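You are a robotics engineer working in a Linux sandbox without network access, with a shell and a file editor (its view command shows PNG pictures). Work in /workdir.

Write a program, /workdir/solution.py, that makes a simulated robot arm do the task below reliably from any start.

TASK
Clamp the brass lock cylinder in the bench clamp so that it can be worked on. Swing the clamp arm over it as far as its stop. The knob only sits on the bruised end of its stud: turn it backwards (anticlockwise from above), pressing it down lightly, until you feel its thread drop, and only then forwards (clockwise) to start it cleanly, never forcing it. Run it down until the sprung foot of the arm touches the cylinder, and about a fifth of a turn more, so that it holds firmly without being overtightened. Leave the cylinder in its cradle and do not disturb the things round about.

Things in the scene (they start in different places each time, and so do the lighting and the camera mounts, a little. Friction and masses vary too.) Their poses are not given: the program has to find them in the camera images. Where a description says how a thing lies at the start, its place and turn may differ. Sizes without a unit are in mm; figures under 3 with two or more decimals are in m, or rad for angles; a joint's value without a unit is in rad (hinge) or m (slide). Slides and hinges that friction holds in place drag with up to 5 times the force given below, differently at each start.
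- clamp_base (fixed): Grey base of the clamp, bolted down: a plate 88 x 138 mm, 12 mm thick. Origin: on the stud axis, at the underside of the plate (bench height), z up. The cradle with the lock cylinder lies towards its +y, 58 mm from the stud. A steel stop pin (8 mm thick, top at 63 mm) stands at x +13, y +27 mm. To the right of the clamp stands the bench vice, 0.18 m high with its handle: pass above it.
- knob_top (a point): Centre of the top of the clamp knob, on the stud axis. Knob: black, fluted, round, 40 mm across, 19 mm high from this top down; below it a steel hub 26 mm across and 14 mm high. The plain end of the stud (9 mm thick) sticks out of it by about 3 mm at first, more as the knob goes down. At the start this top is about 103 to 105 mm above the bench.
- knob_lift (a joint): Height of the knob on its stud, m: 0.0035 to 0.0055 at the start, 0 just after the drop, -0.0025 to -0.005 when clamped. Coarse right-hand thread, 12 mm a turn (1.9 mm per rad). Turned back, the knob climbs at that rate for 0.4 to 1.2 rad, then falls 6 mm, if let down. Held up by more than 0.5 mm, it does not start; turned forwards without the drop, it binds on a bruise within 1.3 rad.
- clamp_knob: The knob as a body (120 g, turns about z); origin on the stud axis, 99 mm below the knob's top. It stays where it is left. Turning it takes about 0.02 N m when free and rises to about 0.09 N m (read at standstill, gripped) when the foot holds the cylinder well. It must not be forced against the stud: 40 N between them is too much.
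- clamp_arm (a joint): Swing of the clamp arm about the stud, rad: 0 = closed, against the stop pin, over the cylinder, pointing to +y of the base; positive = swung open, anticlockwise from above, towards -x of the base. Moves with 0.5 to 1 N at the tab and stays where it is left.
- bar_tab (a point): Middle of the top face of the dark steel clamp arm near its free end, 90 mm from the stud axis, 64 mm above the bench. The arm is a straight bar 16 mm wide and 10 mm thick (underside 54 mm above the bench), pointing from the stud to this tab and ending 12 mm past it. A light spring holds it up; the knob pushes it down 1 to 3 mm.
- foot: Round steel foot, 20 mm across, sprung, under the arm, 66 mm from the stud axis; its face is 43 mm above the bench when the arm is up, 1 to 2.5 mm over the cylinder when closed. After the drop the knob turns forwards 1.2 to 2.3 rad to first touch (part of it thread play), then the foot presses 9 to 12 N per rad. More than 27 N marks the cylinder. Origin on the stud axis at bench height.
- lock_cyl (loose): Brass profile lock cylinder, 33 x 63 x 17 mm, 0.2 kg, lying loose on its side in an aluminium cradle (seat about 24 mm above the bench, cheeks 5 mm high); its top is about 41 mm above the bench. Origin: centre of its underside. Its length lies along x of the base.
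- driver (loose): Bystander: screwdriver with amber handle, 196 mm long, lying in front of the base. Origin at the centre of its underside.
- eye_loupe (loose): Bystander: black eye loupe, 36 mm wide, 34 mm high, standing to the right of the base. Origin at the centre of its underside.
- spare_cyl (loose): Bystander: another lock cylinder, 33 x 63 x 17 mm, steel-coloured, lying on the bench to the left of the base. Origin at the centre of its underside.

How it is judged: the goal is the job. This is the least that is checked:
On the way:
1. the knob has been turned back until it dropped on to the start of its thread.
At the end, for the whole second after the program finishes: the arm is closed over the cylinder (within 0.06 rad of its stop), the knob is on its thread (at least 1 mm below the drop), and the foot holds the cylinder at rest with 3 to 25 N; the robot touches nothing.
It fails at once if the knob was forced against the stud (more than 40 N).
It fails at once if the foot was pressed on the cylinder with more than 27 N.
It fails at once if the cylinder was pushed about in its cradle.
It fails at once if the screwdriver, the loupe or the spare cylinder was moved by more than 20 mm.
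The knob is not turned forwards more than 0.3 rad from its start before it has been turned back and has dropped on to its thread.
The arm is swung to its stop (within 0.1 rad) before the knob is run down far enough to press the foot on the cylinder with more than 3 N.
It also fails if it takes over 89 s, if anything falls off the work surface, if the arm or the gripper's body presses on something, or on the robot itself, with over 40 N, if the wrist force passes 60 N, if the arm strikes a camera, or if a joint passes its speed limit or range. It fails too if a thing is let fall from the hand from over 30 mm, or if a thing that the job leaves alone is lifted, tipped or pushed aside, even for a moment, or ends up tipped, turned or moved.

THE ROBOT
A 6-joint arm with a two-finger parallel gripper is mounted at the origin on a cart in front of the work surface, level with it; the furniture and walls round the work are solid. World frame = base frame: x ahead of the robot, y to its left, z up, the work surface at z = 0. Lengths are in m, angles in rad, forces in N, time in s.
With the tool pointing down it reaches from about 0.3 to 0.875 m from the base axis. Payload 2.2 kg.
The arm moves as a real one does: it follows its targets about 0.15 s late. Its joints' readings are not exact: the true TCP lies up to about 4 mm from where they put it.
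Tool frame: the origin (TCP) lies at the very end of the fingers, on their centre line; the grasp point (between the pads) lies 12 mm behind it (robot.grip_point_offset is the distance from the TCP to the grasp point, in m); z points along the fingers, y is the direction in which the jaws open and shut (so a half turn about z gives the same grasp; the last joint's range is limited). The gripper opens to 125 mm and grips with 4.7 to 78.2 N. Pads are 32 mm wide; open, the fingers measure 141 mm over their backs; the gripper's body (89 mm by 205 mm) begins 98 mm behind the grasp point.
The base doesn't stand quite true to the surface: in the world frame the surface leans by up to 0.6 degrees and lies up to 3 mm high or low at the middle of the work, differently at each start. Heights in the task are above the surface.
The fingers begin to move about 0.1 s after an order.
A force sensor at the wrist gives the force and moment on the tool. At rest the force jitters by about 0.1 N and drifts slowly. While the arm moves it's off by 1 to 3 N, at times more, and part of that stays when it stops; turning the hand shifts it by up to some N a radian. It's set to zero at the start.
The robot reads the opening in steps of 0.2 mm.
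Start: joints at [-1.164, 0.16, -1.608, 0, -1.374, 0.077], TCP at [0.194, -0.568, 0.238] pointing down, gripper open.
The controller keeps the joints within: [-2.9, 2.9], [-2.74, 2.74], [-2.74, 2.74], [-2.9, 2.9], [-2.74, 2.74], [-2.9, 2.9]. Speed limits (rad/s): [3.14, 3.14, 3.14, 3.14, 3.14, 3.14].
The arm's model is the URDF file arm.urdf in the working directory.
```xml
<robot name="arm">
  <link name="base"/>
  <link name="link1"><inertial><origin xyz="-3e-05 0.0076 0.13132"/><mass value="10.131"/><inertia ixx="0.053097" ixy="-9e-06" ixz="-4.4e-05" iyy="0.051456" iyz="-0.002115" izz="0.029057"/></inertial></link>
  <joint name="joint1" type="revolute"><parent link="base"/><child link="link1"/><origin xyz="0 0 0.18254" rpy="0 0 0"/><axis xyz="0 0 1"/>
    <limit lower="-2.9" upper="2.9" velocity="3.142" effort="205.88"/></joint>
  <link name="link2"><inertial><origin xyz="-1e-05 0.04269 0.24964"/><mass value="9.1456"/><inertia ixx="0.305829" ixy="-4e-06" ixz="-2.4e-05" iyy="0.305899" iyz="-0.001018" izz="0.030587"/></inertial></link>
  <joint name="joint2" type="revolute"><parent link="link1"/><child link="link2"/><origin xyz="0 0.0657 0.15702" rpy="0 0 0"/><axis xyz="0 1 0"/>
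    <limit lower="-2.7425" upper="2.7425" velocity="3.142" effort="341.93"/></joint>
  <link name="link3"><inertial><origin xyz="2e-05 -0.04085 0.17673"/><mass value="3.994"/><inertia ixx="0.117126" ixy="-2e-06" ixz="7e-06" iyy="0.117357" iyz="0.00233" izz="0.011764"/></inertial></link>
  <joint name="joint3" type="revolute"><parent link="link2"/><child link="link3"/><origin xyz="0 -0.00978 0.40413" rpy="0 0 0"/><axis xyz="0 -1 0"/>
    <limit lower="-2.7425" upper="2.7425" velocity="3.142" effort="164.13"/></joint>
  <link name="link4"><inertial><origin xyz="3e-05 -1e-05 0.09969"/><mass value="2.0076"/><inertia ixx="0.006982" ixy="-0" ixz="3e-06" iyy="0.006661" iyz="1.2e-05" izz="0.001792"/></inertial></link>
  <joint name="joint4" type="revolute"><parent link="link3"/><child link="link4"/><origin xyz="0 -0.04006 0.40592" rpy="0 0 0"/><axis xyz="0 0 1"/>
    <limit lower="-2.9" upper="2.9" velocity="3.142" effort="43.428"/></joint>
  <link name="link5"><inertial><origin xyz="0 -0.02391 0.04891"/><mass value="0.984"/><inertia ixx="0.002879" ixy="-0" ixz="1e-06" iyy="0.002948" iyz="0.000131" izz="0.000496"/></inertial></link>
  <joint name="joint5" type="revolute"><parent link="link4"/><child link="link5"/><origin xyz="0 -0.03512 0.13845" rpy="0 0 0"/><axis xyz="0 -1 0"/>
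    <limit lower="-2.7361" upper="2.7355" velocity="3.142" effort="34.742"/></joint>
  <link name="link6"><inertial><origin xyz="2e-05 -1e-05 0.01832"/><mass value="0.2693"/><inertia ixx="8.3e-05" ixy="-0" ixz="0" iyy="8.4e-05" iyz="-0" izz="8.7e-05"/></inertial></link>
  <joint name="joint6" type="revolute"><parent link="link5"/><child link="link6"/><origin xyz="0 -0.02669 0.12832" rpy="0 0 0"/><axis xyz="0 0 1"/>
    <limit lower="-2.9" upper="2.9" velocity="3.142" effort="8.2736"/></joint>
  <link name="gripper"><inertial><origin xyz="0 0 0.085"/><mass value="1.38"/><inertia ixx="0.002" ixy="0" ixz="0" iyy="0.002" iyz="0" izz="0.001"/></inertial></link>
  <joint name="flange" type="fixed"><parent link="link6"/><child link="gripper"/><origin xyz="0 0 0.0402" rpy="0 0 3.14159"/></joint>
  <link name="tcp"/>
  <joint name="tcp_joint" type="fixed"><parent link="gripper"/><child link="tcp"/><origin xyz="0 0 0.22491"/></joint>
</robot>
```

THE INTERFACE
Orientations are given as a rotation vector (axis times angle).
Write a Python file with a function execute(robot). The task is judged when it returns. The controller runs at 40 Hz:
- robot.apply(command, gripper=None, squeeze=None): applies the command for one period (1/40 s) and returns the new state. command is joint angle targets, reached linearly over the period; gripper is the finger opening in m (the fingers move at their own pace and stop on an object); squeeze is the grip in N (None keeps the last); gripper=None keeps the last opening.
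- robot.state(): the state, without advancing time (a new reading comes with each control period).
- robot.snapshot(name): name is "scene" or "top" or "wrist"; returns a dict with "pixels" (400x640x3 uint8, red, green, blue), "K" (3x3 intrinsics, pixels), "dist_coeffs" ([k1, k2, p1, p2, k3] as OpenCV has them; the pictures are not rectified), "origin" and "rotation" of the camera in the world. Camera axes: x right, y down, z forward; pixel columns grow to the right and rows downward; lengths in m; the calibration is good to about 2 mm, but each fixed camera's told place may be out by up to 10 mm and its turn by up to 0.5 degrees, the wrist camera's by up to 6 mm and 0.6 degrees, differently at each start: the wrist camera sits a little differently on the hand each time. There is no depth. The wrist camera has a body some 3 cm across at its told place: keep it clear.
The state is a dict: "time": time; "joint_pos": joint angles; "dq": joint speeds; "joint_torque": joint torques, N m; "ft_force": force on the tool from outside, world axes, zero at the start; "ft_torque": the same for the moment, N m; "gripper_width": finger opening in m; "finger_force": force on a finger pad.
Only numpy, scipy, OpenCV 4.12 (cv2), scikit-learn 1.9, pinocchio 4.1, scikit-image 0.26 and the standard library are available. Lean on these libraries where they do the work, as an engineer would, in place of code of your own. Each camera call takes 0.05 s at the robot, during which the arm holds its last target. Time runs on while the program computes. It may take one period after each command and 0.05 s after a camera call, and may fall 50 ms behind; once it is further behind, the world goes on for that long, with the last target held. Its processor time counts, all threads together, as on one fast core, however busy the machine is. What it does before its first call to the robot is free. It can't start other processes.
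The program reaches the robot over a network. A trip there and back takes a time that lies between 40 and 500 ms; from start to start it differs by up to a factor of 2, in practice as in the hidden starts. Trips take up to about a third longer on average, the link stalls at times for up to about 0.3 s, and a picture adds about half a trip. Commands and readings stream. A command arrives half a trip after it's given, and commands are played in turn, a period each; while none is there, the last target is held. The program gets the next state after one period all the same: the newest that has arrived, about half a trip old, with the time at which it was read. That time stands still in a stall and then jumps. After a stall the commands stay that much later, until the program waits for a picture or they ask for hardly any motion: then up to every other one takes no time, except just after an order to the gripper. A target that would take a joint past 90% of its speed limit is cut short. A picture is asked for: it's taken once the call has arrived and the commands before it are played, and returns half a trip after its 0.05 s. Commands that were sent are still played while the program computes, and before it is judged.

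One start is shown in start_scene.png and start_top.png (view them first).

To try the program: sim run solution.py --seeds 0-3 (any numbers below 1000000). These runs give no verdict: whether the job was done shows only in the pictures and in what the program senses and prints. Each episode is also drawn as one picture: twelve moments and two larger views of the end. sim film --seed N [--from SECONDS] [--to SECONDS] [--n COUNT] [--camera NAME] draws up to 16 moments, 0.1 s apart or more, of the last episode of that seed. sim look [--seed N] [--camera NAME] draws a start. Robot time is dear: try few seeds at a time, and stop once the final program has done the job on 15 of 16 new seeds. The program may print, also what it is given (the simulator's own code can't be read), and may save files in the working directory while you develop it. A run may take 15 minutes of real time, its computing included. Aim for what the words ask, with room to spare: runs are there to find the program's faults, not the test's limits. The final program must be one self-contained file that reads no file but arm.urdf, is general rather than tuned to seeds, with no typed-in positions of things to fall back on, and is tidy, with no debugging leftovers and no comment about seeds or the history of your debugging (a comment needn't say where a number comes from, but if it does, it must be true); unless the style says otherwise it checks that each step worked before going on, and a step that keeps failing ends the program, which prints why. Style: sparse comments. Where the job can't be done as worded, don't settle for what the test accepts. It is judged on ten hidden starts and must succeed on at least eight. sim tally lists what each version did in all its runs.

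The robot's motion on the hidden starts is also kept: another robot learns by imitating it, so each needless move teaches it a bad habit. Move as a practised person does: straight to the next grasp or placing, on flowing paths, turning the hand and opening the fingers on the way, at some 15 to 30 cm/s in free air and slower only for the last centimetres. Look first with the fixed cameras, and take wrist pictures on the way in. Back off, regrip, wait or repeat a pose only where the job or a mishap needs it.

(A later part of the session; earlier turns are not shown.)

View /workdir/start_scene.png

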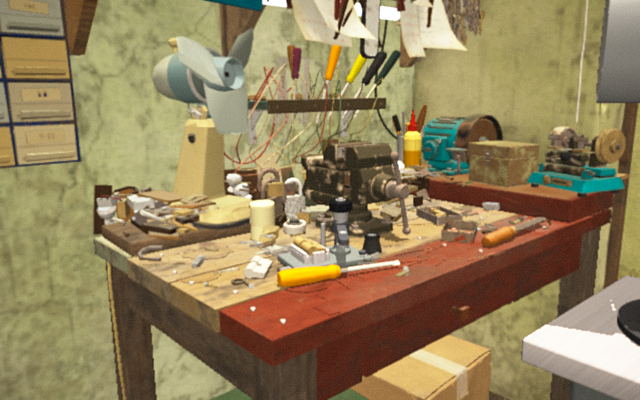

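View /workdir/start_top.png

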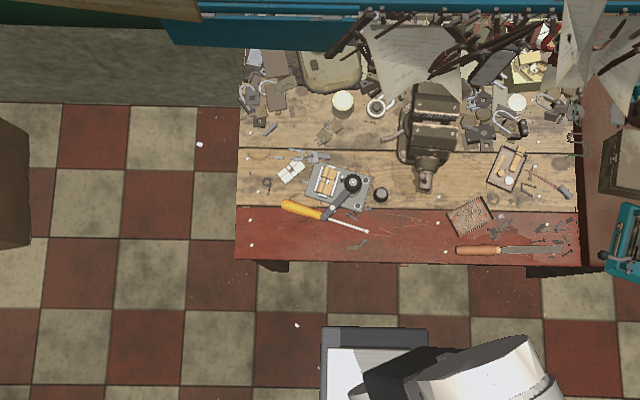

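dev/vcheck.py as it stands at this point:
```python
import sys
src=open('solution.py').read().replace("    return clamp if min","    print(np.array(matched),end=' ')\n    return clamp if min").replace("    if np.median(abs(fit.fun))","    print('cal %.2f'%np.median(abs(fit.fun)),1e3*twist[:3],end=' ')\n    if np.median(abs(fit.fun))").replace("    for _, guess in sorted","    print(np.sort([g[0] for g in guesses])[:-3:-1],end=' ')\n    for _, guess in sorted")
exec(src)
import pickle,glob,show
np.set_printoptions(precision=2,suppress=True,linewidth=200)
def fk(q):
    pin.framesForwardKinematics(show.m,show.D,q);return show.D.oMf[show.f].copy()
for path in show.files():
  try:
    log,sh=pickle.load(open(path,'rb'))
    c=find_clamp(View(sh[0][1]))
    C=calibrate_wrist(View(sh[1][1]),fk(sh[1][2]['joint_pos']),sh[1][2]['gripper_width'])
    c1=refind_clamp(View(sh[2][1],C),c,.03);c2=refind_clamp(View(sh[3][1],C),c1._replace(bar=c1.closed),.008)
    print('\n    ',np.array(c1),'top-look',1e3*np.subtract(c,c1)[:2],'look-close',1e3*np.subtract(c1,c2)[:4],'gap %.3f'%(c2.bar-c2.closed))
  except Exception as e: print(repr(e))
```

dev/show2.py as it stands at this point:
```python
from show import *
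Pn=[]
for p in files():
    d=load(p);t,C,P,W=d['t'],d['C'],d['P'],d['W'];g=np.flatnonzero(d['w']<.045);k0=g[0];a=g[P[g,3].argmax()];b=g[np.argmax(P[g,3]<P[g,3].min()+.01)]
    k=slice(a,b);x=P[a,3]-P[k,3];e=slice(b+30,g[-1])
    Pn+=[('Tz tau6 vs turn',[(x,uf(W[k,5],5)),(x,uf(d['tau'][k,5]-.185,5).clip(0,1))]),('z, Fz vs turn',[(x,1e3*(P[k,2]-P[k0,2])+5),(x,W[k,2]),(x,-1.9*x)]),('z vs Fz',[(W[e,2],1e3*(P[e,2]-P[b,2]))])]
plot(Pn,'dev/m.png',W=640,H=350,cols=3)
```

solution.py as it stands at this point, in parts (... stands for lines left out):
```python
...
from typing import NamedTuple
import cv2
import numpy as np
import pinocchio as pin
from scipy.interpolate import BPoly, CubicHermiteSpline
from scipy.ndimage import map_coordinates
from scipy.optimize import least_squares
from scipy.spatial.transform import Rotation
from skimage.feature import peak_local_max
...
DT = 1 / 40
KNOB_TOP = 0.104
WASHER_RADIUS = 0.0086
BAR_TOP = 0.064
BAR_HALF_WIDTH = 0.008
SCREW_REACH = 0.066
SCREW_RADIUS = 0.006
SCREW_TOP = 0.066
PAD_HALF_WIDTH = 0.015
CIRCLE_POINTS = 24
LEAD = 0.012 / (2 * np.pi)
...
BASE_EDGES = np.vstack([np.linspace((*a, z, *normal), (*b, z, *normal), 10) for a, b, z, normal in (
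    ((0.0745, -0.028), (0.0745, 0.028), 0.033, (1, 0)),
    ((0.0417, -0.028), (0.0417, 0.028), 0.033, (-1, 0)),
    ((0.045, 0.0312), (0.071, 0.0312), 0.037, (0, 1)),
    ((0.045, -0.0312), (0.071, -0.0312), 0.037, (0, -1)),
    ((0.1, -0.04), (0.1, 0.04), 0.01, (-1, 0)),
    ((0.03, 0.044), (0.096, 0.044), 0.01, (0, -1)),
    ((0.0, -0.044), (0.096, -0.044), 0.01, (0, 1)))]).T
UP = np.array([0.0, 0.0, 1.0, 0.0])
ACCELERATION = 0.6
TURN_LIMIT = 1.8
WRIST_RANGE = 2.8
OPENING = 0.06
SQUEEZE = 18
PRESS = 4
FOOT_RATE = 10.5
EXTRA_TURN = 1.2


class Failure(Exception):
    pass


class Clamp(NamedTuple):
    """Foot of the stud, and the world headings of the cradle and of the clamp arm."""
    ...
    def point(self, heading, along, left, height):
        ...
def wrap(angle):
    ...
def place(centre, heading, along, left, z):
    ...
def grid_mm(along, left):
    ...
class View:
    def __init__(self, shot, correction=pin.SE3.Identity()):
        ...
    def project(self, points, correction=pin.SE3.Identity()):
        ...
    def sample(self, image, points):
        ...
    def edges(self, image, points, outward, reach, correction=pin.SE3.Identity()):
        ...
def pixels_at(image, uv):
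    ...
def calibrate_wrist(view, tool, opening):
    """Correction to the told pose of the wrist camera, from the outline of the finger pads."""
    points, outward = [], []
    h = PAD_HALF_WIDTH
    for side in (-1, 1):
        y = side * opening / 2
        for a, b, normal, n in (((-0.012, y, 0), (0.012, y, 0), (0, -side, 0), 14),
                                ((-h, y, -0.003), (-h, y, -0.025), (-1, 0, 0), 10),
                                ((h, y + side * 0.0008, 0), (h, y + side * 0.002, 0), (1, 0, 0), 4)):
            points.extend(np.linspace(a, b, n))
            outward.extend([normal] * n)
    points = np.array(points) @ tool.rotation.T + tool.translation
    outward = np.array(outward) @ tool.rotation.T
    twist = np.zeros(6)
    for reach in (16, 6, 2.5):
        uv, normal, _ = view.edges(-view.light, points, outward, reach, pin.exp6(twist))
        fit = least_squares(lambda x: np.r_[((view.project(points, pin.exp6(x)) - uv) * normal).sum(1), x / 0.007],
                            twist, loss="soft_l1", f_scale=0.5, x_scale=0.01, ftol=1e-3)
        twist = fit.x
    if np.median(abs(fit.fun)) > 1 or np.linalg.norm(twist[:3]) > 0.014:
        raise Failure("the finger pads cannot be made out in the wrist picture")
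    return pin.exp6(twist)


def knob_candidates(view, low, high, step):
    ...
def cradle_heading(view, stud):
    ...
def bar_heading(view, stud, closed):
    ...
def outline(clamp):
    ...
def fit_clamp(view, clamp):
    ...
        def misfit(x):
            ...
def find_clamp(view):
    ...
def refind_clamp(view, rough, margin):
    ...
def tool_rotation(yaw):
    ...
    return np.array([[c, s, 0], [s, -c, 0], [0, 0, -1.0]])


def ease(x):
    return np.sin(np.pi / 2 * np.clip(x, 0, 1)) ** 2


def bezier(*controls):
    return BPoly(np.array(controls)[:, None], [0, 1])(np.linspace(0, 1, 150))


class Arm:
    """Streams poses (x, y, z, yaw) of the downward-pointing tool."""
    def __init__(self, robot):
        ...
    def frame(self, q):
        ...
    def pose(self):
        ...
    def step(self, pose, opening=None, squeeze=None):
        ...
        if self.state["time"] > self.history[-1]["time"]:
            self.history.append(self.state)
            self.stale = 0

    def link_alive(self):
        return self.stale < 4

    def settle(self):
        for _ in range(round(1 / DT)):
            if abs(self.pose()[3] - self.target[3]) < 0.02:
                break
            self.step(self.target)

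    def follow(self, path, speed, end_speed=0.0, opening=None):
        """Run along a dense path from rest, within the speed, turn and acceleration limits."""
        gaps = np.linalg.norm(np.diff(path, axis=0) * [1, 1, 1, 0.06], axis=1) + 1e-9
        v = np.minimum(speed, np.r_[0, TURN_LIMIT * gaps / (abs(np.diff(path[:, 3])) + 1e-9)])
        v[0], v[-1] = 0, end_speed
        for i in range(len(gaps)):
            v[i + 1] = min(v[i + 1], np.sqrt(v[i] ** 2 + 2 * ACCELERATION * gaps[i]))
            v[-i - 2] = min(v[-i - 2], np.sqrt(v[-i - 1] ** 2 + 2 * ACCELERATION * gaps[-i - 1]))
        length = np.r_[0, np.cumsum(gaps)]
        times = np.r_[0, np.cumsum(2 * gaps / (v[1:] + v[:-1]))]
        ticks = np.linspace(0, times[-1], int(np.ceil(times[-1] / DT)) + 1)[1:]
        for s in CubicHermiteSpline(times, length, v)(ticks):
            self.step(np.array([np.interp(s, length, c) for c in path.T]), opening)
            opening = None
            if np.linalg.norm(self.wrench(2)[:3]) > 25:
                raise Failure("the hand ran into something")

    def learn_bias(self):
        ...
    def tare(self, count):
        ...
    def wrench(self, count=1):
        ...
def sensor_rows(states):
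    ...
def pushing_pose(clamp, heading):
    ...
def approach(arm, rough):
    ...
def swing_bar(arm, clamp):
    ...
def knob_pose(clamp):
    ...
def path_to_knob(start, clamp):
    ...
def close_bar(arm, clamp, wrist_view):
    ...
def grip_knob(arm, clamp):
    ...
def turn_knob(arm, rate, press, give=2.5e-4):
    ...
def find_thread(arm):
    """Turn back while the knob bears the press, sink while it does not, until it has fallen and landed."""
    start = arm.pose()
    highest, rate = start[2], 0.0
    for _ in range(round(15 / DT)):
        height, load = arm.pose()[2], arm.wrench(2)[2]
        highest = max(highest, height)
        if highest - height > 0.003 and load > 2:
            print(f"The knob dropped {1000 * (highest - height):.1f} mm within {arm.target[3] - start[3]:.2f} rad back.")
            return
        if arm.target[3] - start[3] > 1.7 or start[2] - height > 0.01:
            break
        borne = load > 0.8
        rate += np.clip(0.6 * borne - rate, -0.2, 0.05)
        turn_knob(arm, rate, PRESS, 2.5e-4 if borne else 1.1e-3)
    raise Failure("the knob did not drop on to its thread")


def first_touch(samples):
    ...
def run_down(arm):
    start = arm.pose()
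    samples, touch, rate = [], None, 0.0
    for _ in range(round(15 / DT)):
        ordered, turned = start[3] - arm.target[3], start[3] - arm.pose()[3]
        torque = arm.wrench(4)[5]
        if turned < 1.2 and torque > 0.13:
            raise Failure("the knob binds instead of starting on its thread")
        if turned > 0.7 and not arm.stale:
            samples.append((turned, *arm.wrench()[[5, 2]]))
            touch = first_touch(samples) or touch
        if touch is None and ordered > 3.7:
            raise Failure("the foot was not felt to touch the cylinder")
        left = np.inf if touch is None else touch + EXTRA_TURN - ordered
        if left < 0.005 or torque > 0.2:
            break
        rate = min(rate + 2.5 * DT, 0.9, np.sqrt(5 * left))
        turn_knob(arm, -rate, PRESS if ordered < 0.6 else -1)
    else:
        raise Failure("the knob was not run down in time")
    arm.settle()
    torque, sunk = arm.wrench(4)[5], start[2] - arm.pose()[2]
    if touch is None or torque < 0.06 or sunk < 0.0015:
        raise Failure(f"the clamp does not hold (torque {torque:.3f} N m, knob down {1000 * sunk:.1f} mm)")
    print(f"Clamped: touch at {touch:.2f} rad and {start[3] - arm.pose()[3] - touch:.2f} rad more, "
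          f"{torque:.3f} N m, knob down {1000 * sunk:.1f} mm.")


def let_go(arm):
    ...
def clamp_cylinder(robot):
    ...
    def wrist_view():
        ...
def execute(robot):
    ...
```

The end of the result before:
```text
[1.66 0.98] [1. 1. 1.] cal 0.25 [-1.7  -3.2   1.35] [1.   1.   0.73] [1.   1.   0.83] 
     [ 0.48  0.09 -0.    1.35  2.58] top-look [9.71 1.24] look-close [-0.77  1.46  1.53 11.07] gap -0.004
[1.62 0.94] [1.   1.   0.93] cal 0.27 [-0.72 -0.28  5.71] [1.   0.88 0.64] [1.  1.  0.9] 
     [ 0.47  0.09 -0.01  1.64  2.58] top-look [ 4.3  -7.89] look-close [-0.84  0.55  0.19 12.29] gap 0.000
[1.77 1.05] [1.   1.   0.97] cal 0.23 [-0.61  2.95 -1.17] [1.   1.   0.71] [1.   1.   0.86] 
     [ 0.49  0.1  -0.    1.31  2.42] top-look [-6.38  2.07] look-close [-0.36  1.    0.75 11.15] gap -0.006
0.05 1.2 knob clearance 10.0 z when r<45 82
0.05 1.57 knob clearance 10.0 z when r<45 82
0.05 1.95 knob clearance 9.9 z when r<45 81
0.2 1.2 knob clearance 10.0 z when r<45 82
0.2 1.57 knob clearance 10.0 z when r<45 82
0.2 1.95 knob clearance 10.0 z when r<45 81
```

```bash
cd /workdir; cat > dev/audit.py <<'E'


_let_go=let_go; _close=close_bar; G={}
def close_bar(arm,clamp,wv):
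    G['wv']=wv; G['c']=_close(arm,clamp,wv); return G['c']
def let_go(arm):
    arm.step(arm.target,.03,45)
    for i in range(35):arm.step(arm.target)
    for i in range(240):turn_knob(arm,0,min(21,i*.1))
    for i in range(60):turn_knob(arm,0,0)
    _let_go(arm)
    arm.follow(bezier(arm.target,knob_pose(G['c'])+.04*UP),.2)
    c=refind_clamp(G['wv'](),G['c'],.01);print('final gap %.3f'%(c.bar-c.closed),'before %.3f'%(G['c'].bar-G['c'].closed))
E
cat solution.py dev/audit.py dev/rec.py > dev/p3.py; sim run dev/p3.py --seeds 10-13 | tee dev/out.txt; python3 dev/show.py; python3 dev/show2.py; python3 dev/vcheck.py
```

View /workdir/dev/p.png

View /workdir/dev/m.png

```text
seed 10: ran (26.12 s, 0.07 s of it while the program computed)
  peaks (forces smoothed over 0.04 s; joint_speed as a share of its limit): {'wrist_N': 19.61, 'joint_speed': 0.56}
  printed:
    The knob dropped 4.8 mm within 0.87 rad back.
    Clamped: touch at 1.24 rad and 1.18 rad more, 0.087 N m, knob down 3.3 mm.
    final gap -0.014 before -0.007
    LOG dev/logs/r_1799219293425.pk
seed 11: ran (28.48 s, 0.13 s of it while the program computed)
  peaks (forces smoothed over 0.04 s; joint_speed as a share of its limit): {'wrist_N': 20.19, 'joint_speed': 0.56}
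  printed:
    The knob dropped 5.0 mm within 1.45 rad back.
    Clamped: touch at 1.94 rad and 1.19 rad more, 0.120 N m, knob down 4.5 mm.
    final gap 0.016 before 0.004
    LOG dev/logs/r_1799219299155.pk
seed 12: ran (27.29 s, 0.08 s of it while the program computed)
  peaks (forces smoothed over 0.04 s; joint_speed as a share of its limit): {'wrist_N': 19.0, 'joint_speed': 0.56}
  printed:
    The knob dropped 5.1 mm within 1.16 rad back.
    Clamped: touch at 1.49 rad and 1.18 rad more, 0.104 N m, knob down 3.6 mm.
    final gap -0.001 before -0.002
    LOG dev/logs/r_1799219292988.pk
seed 13: ran (1.68 s, 0.07 s of it while the program computed)
  peaks (forces smoothed over 0.04 s; joint_speed as a share of its limit): {'wrist_N': 0.16, 'joint_speed': 0.0}
  printed:
    Stopped: the finger pads cannot be made out in the wrist picture.
    LOG dev/logs/r_1799219247519.pk
seed 10 drawn, picture: /workdir/pics/film_16_10.png
seed 11 drawn, picture: /workdir/pics/film_16_11.png
seed 12 drawn, picture: /workdir/pics/film_16_12.png
4 run
[1.54 0.97] [1.   1.   0.86] cal 0.28 [ 2.84 -1.6  -0.51] [1.   1.   0.73] [1.   1.   0.67] 
     [ 0.52  0.11 -0.    1.47  2.4 ] top-look [2.33 3.24] look-close [-0.6   0.71  0.49 10.58] gap -0.007
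[1.82 0.92] [1.   1.   0.97] cal 0.22 [-2.82 -3.9   0.21] [0.92 1.   0.8 ] [0.83 1.   0.84] 
     [ 0.5   0.07 -0.01  1.13  2.2 ] top-look [-10.5   -1.99] look-close [ 0.72  2.31  0.49 12.33] gap 0.004
[1.73 0.94] [1.   1.   0.99] cal 0.30 [0.13 1.31 6.99] [1.   1.   0.76] [1.   1.   0.83] 
     [ 0.48  0.15 -0.01  1.41  2.65] top-look [3.59 6.44] look-close [-0.79  0.7  -0.84 17.35] gap -0.002
[1.62 0.76] [1.   1.   0.99] cal 0.41 [-31.29   0.18  14.69] Failure('the finger pads cannot be made out in the wrist picture')
Traceback (most recent call last):
  File "/workdir/dev/show.py", line 19, in <module>
    d=load(F[i]);t,C,P,W=d['t'],d['C'],d['P'],d['W'];k0=np.argmax(d['w']<.05) or len(t)-1;k=slice(k0-25,None);s=slice(d['n'],k0-25)
  File "/workdir/dev/show.py", line 11, in load
    y=d['P'][:,3];B=np.c_[y*0+1,np.cos(y),np.sin(y)];n=np.argmax(d['P'][:,2]<.08)
      ~~~~~~^^^^^
IndexError: too many indices for array: array is 1-dimensional, but 2 were indexed
Traceback (most recent call last):
  File "/workdir/dev/show2.py", line 4, in <module>
    d=load(p);t,C,P,W=d['t'],d['C'],d['P'],d['W'];g=np.flatnonzero(d['w']<.045);k0=g[0];a=g[P[g,3].argmax()];b=g[np.argmax(P[g,3]<P[g,3].min()+.01)]
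  File "/workdir/dev/show.py", line 11, in load
    y=d['P'][:,3];B=np.c_[y*0+1,np.cos(y),np.sin(y)];n=np.argmax(d['P'][:,2]<.08)
      ~~~~~~^^^^^
IndexError: too many indices for array: array is 1-dimensional, but 2 were indexed
```

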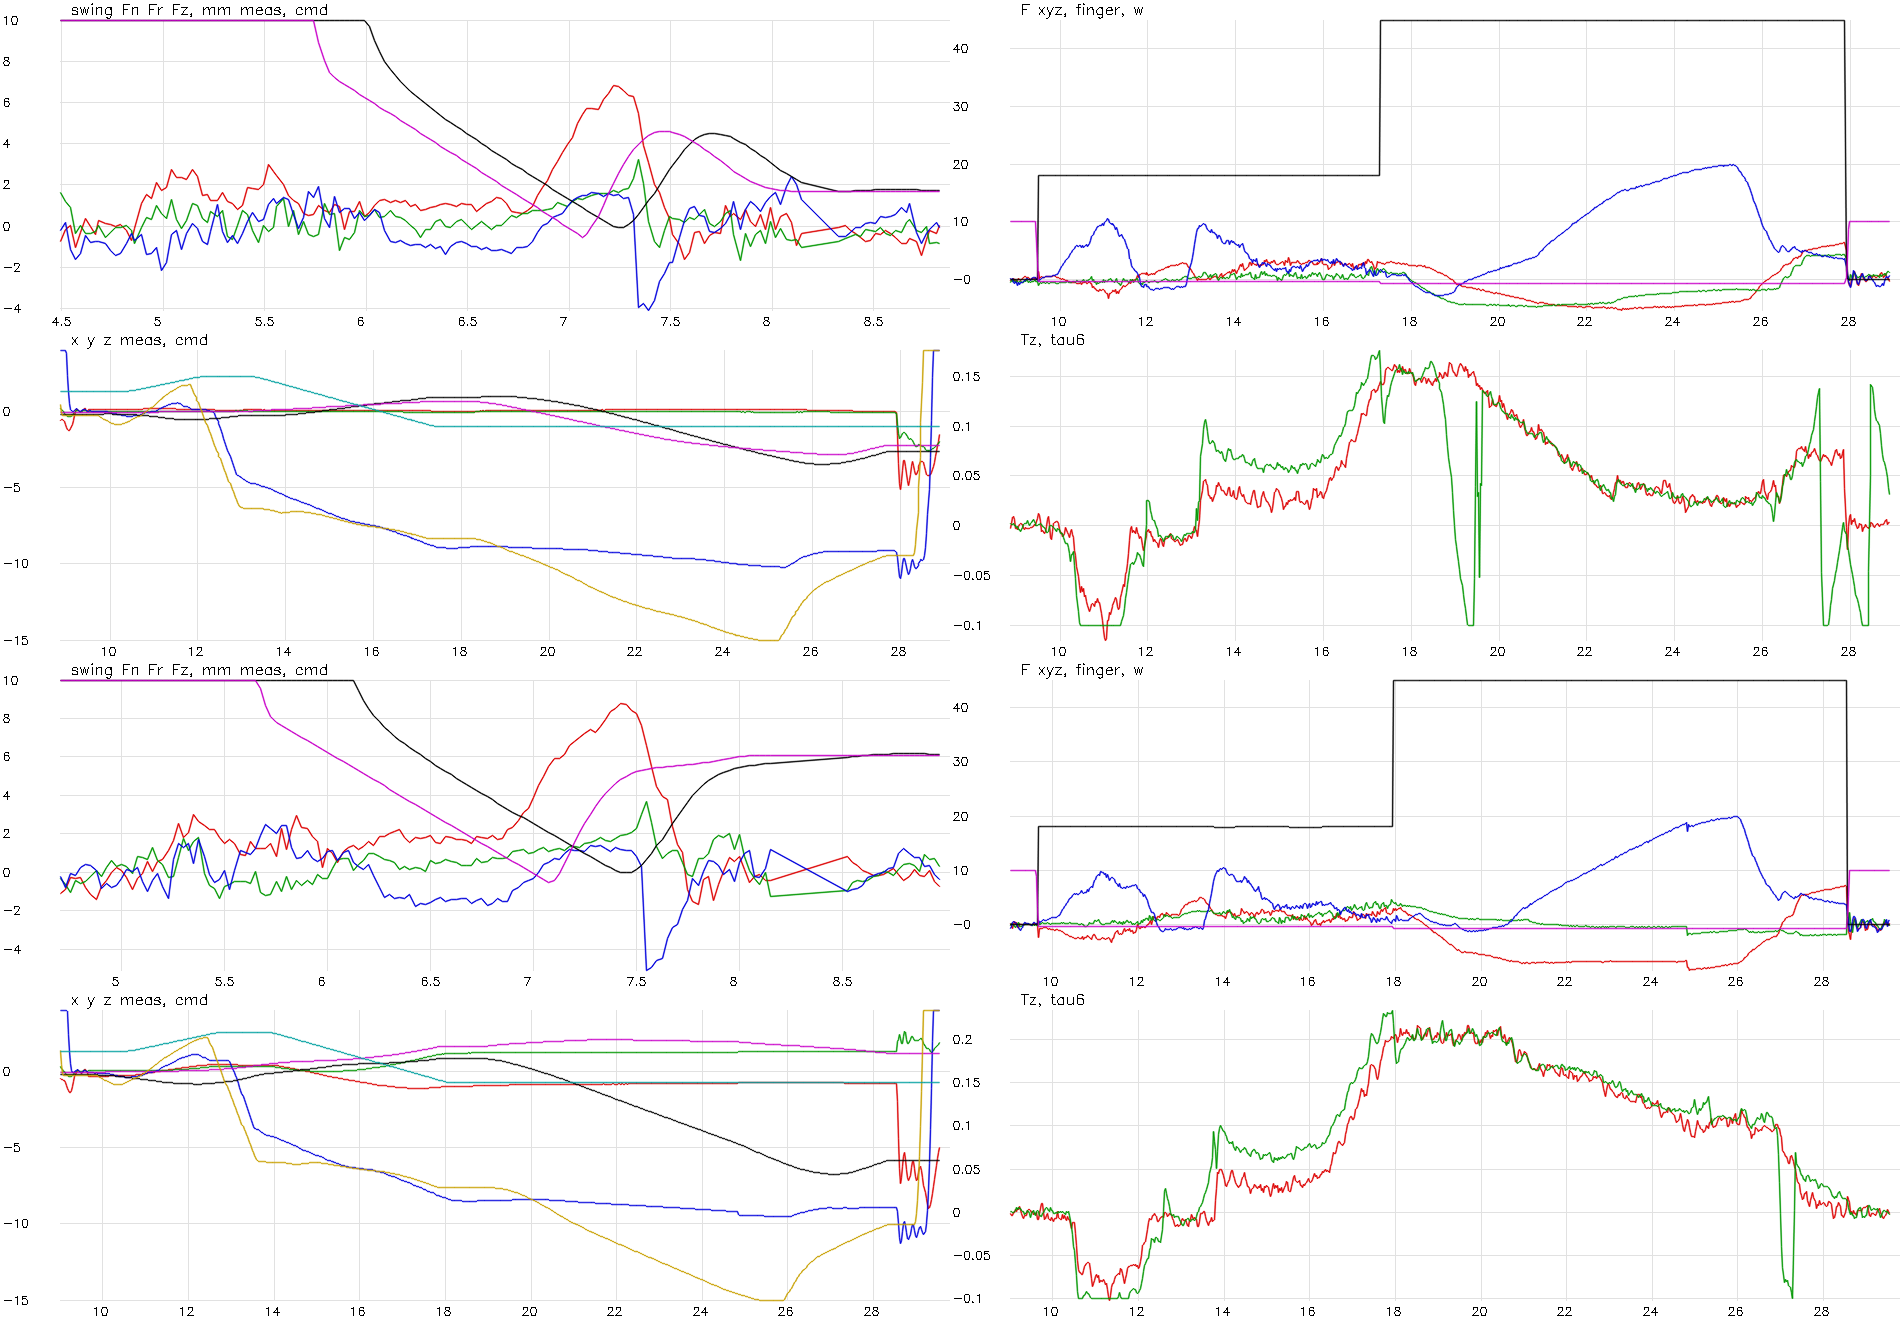

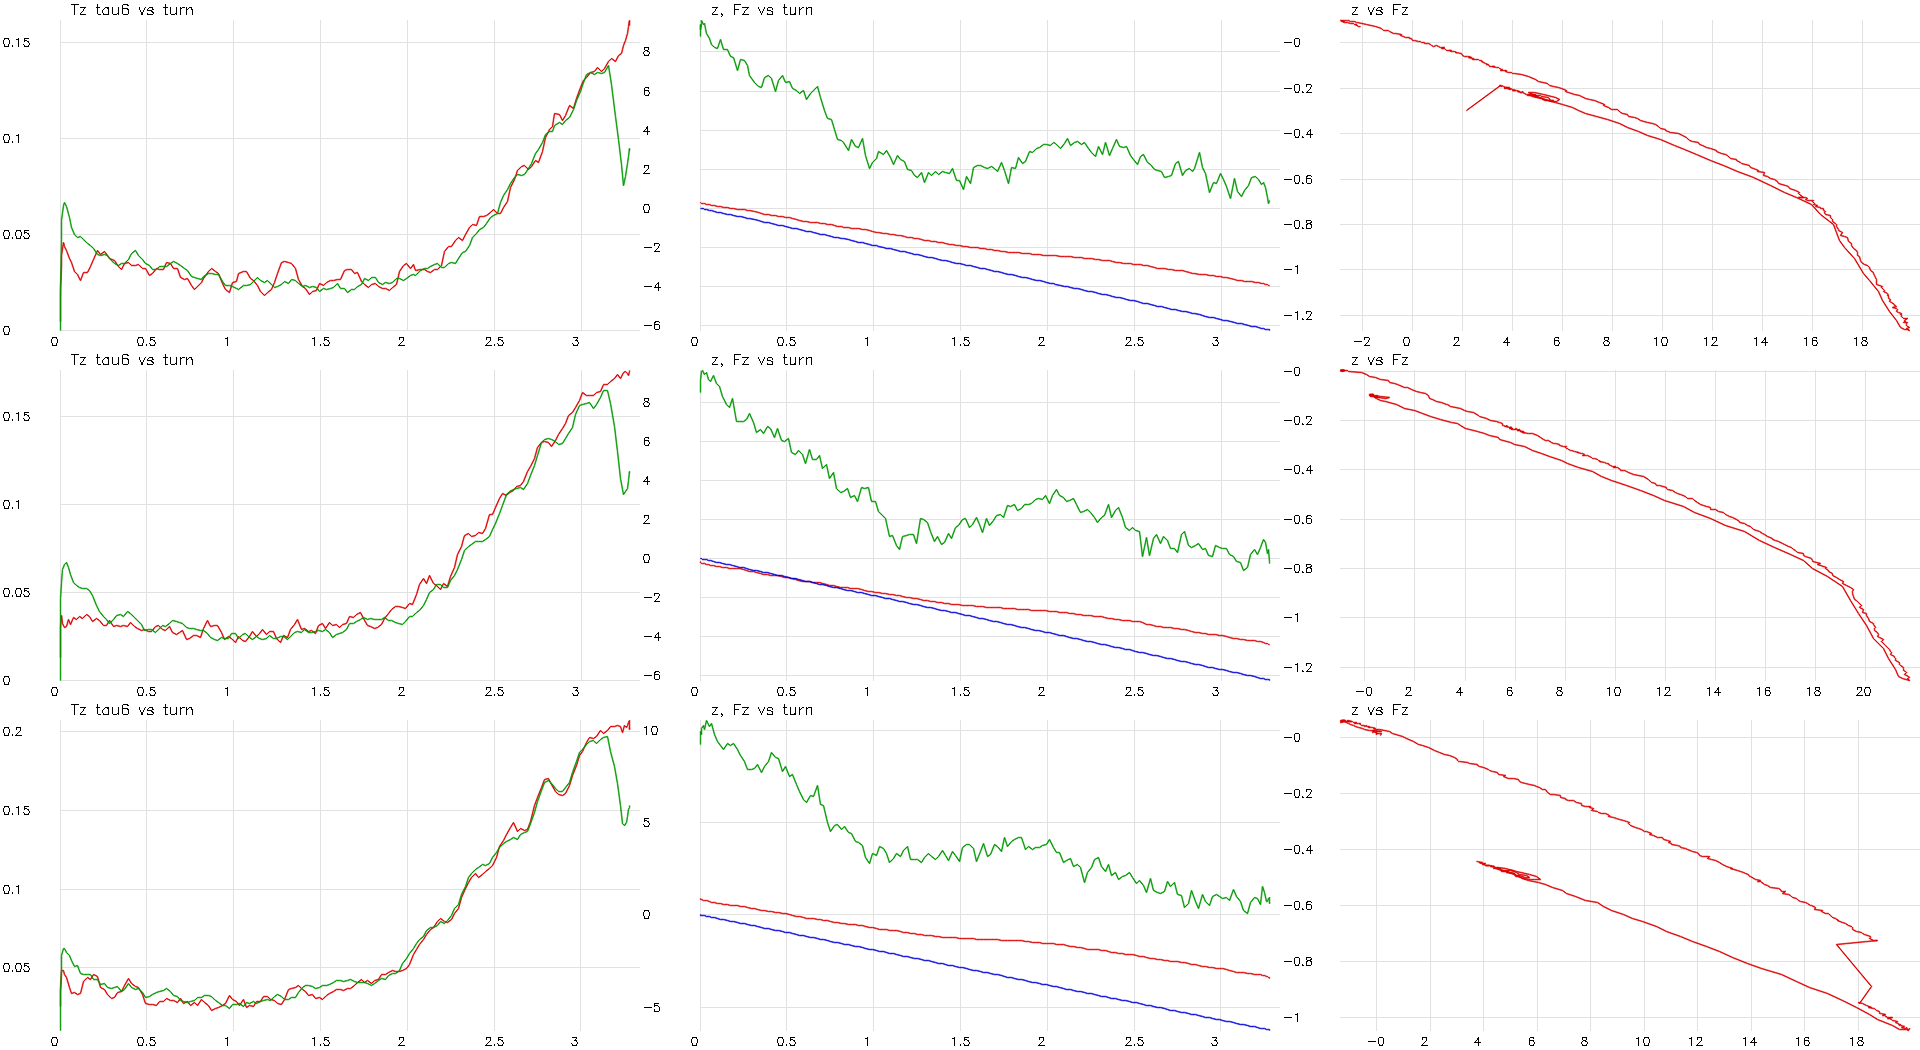

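```bash
cd /workdir; sed -i 's/for p in files():/for p in files()[:int(sys.argv[1])]:/' dev/show2.py; python3 dev/show.py 0 1; python3 dev/show2.py 3; python3 -c "
import pickle,cv2
_,sh=pickle.load(open('dev/logs/r_1799219247519.pk','rb'));cv2.imwrite('dev/w.png',cv2.resize(sh[1][1]['pixels'][150:340,150:560,::-1],None,fx=3,fy=3))"
```

View /workdir/dev/p.png

View /workdir/dev/m.png

View /workdir/dev/w.png

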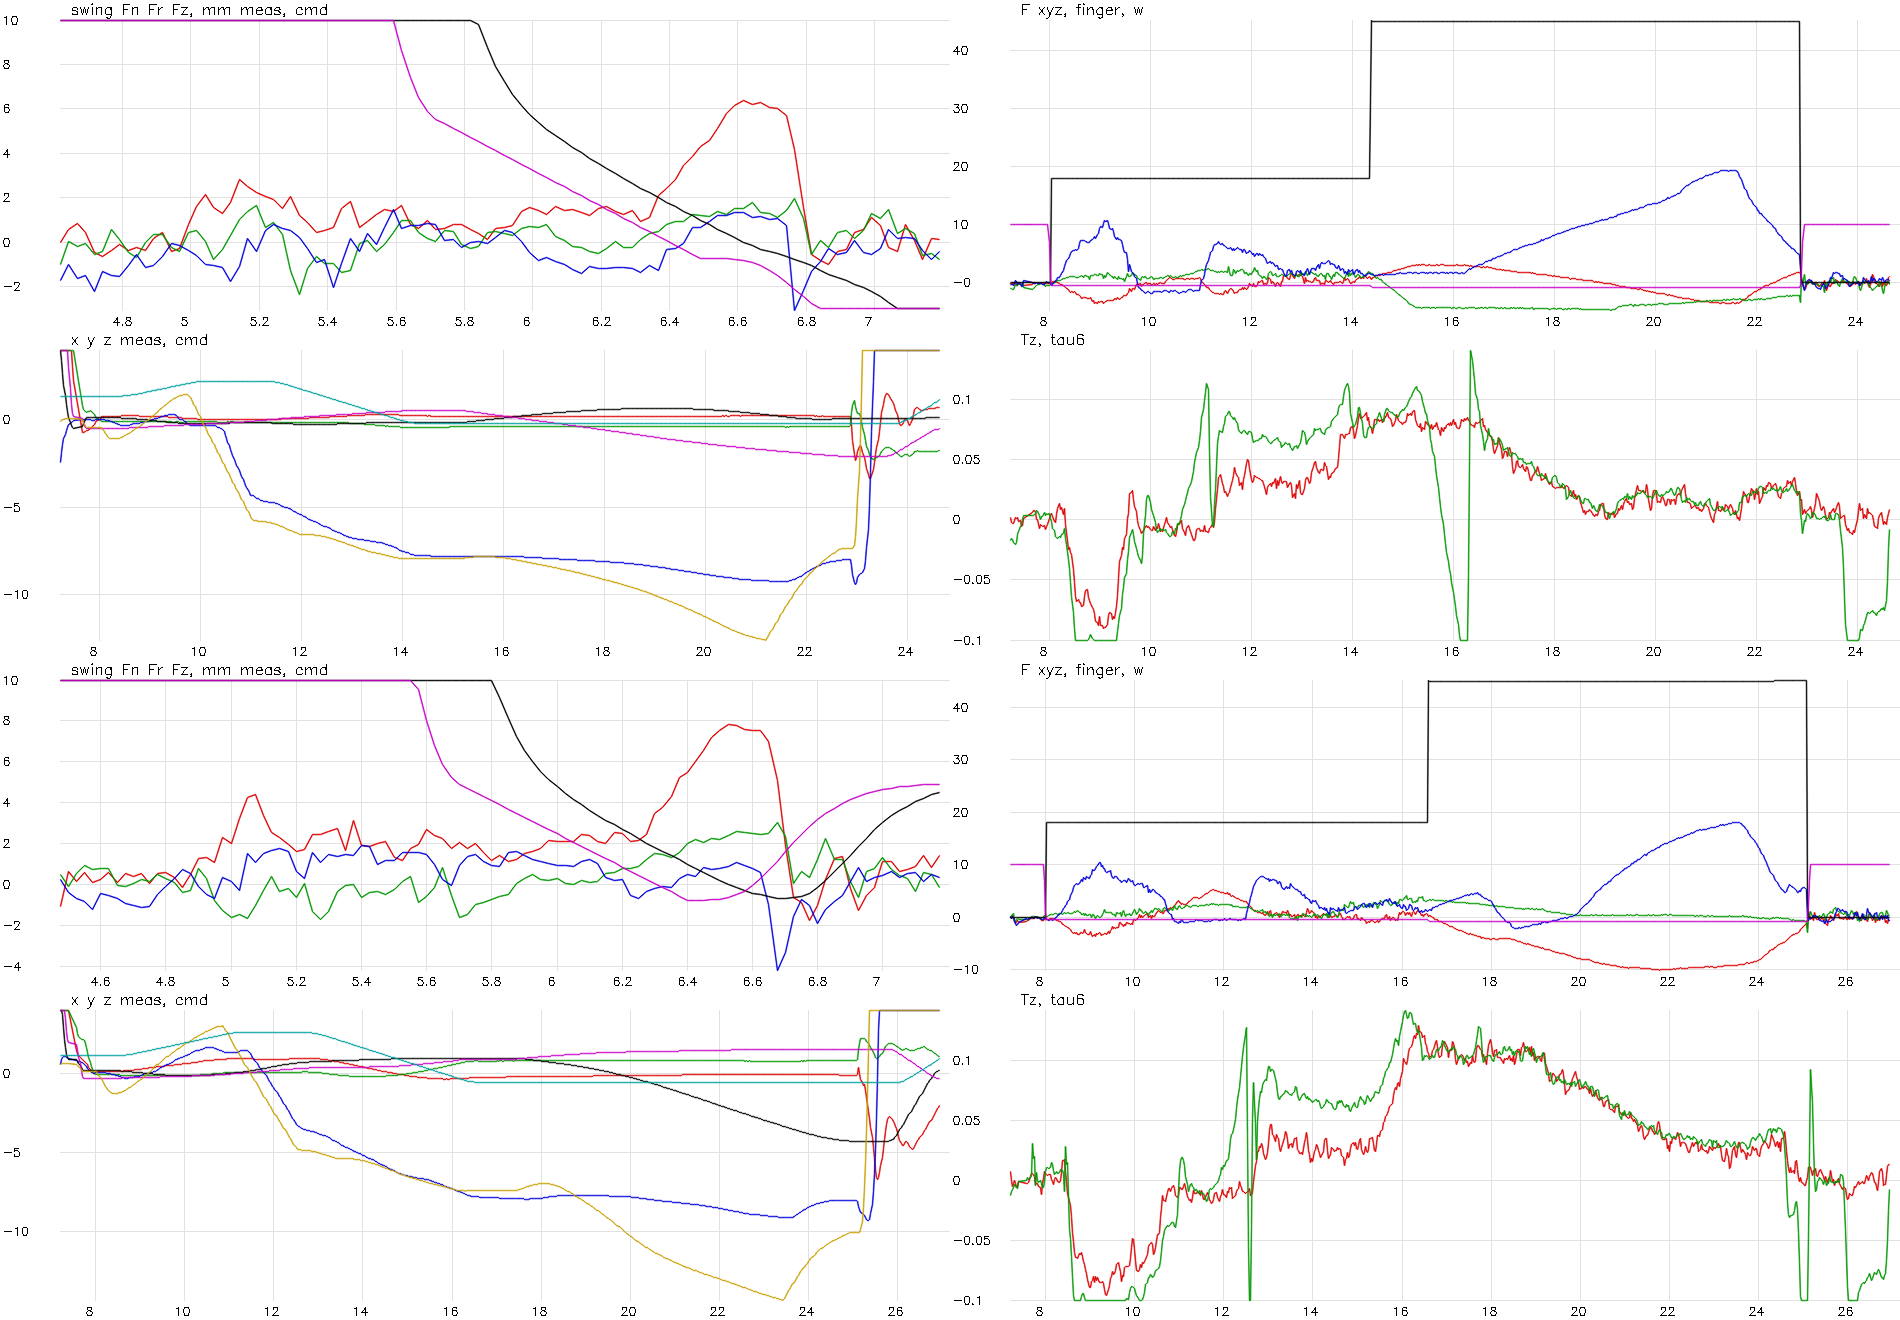

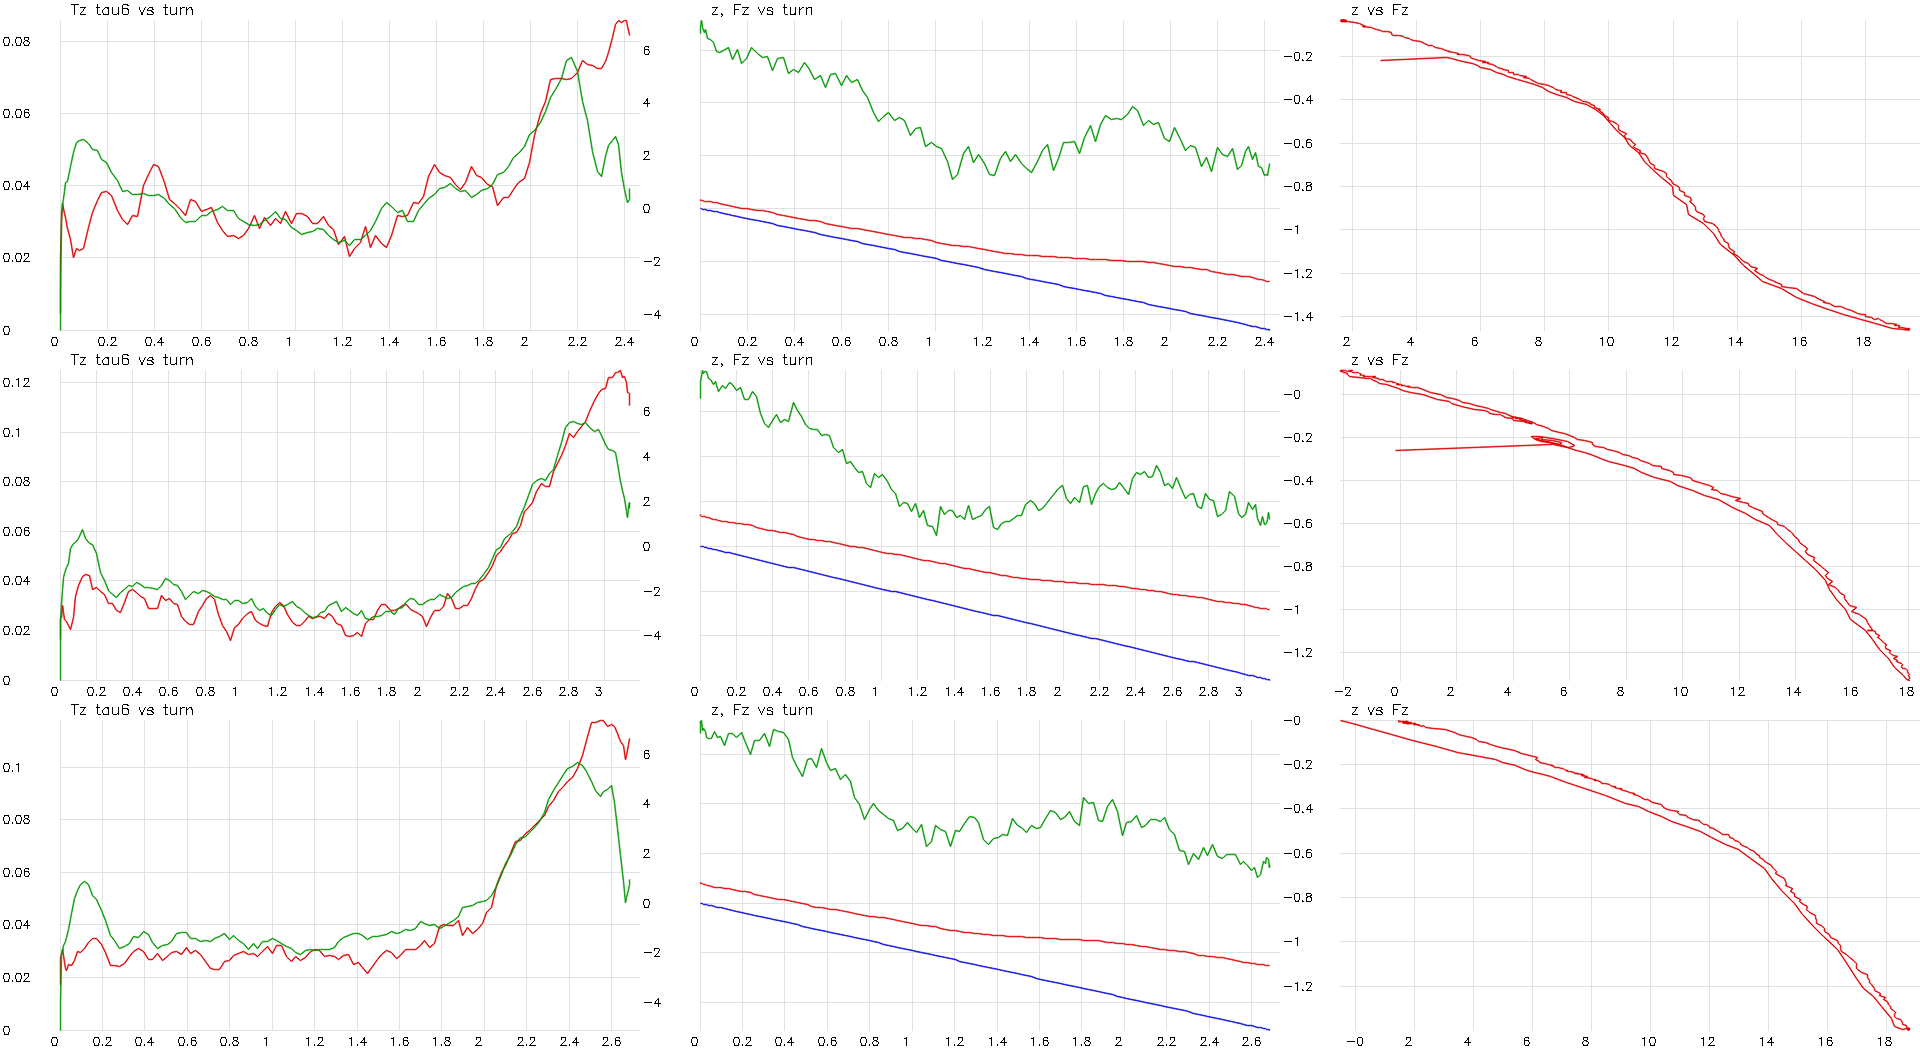

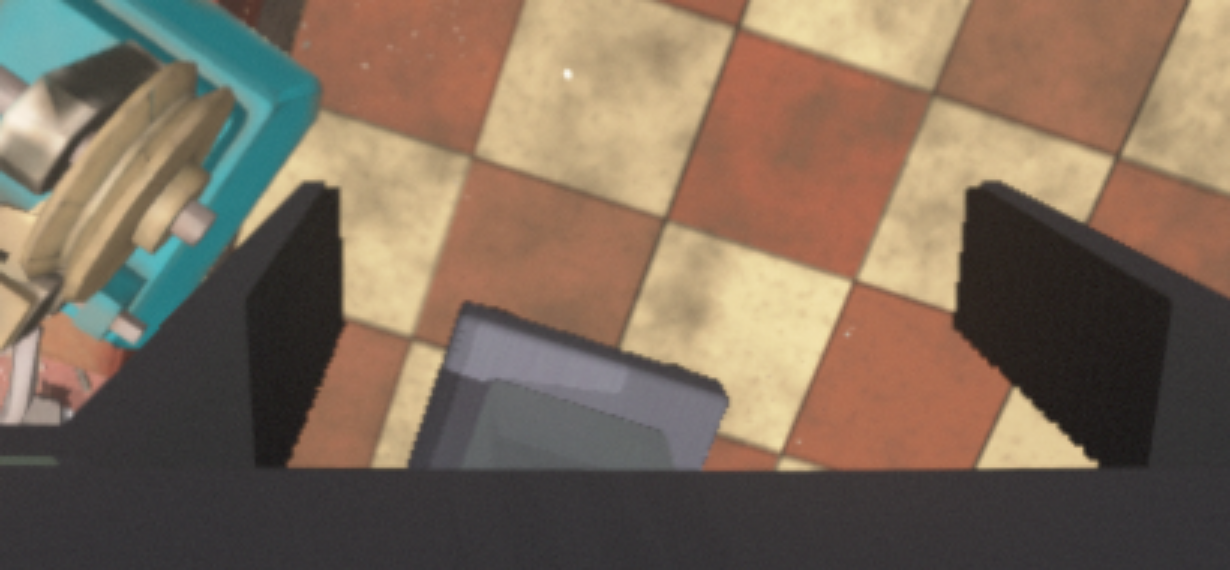

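```bash
cd /workdir; python3 - <<'E'
s=open('solution.py').read()
def sub(a,b):
    global s
    assert s.count(a)==1,a;s=s.replace(a,b)
sub('''    twist = np.zeros(6)
    for reach in (16, 6, 2.5):
''','''    shifts = np.mgrid[-15:16:1.5, -15:16:1.5, -6:7:6].reshape(3, -1).T / 1000
    moved = points - (shifts @ view.pose.rotation.T)[:, None]
    outside, inside = (view.sample(view.light, moved + d * outward) for d in (0.002, -0.002))
    twist = np.r_[shifts[((outside - inside) / (outside + inside + 1)).sum(1).argmax()], 0, 0, 0]
    for reach in (6, 4, 2.5):
''')
sub("> 0.014:","> 0.018:")
sub(s[s.index("    def settle("):s.index("    def follow(")],"")
sub(s[s.index("def ease("):s.index("def bezier(")],"")
sub("    arm.settle()\n    torque, sunk = arm.wrench(4)[5], start[2] - arm.pose()[2]\n","    sunk = start[2] - arm.pose()[2]\n")
sub('''        left = np.inf if touch is None else touch + EXTRA_TURN - ordered
        if left < 0.005 or torque > 0.2:
            break
        rate = min(rate + 2.5 * DT, 0.9, np.sqrt(5 * left))
''','''        goal = LONGEST_SEARCH if touch is None else touch + EXTRA_TURN
        if turned > goal - 0.04 or torque > 0.2:
            break
        rate = min(rate + 2.5 * DT, 0.9, np.sqrt(4 * max(goal - ordered, 0)))
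''')
sub('''        if touch is None and ordered > 3.7:
            raise Failure("the foot was not felt to touch the cylinder")
''','')
sub("    if touch is None or torque < 0.06 or",'''    if touch is None:
        raise Failure("the foot was not felt to touch the cylinder")
    if torque < 0.06 or''')
sub("{start[3] - arm.pose()[3] - touch:.2f}","{turned - touch:.2f}")
sub("EXTRA_TURN = 1.2\n","EXTRA_TURN = 1.2\nLONGEST_SEARCH = 3.5\n")
sub('''        height, load = arm.pose()[2], arm.wrench(2)[2]
''','''        (_, _, height, yaw), load = arm.pose(), arm.wrench(2)[2]
''')
sub("within {arm.target[3] - start[3]:.2f}","within {yaw - start[3]:.2f}")
sub('''        if arm.target[3] - start[3] > 1.7 or start[2] - height > 0.01:
            break
        borne = load > 0.8
        rate += np.clip(0.6 * borne - rate, -0.2, 0.05)
''','''        borne = load > 0.8
        if (load > 2 and yaw - start[3] > 1.62) or start[2] - height > 0.01:
            break
        wanted = 0.6 if borne and arm.target[3] - start[3] < 1.65 else 0.0
        rate += np.clip(wanted - rate, -0.2, 0.05)
''')
open('solution.py','w').write(s)
E
cat > dev/a6.py <<'E'
import sys;sys.path.insert(0,'.')
from solution import *
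import pickle,glob,show,time
np.set_printoptions(precision=2,suppress=True)
rng=np.random.default_rng(0)
S=[pickle.load(open(p,'rb'))[1][1][1:] for p in sorted(glob.glob('dev/logs/*'))[-7:]]+[(d['wrist'],d['s']) for d in(pickle.load(open(p,'rb')) for p in glob.glob('dev/s0_*'))]
for sh,st in S:
    pin.framesForwardKinematics(show.m,show.D,st['joint_pos']);T=show.D.oMf[show.f].copy()
    t=time.time();C=calibrate_wrist(View(sh),T,st['gripper_width']);t=time.time()-t;ref=View(sh,C);e=[]
    for i in range(25):
        E=C*pin.exp6(np.r_[rng.uniform(-.008,.008,3),rng.uniform(-.01,.01,3)])
        v=View(sh,E*calibrate_wrist(View(sh,E),T,st['gripper_width']))
        e.append(np.linalg.norm(v.pose.act(ref.pose.actInv(T.translation))-T.translation))
    print(1e3*pin.log6(C).vector,'max err mm %.2f'%(1e3*max(e)),round(t,3))
E
python3 dev/a6.py
```

```text
[-0.61  0.    5.53 -0.3   0.27  3.18] max err mm 0.24 0.033
[-1.56 -3.02  1.26  1.57 -2.08 -3.84] max err mm 0.27 0.038
[-0.62  2.9  -1.22  0.24 -0.21  4.98] max err mm 0.27 0.028
[-3.    0.26  5.54  0.28 -5.58 -3.03] max err mm 0.27 0.026
[ 0.15  1.46  6.91  0.55 -0.51  0.75] max err mm 0.24 0.028
[ 3.24 -1.46 -0.79  1.65  0.75  4.07] max err mm 0.25 0.025
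[-2.73 -3.26  0.09  1.01 -2.09 -3.19] max err mm 0.25 0.025
[ 3.53 -1.7   2.99  1.73 -0.09  4.77] max err mm 0.26 0.029
[-2.08 -3.1   3.88 -0.28  0.56  5.42] max err mm 0.34 0.03
```

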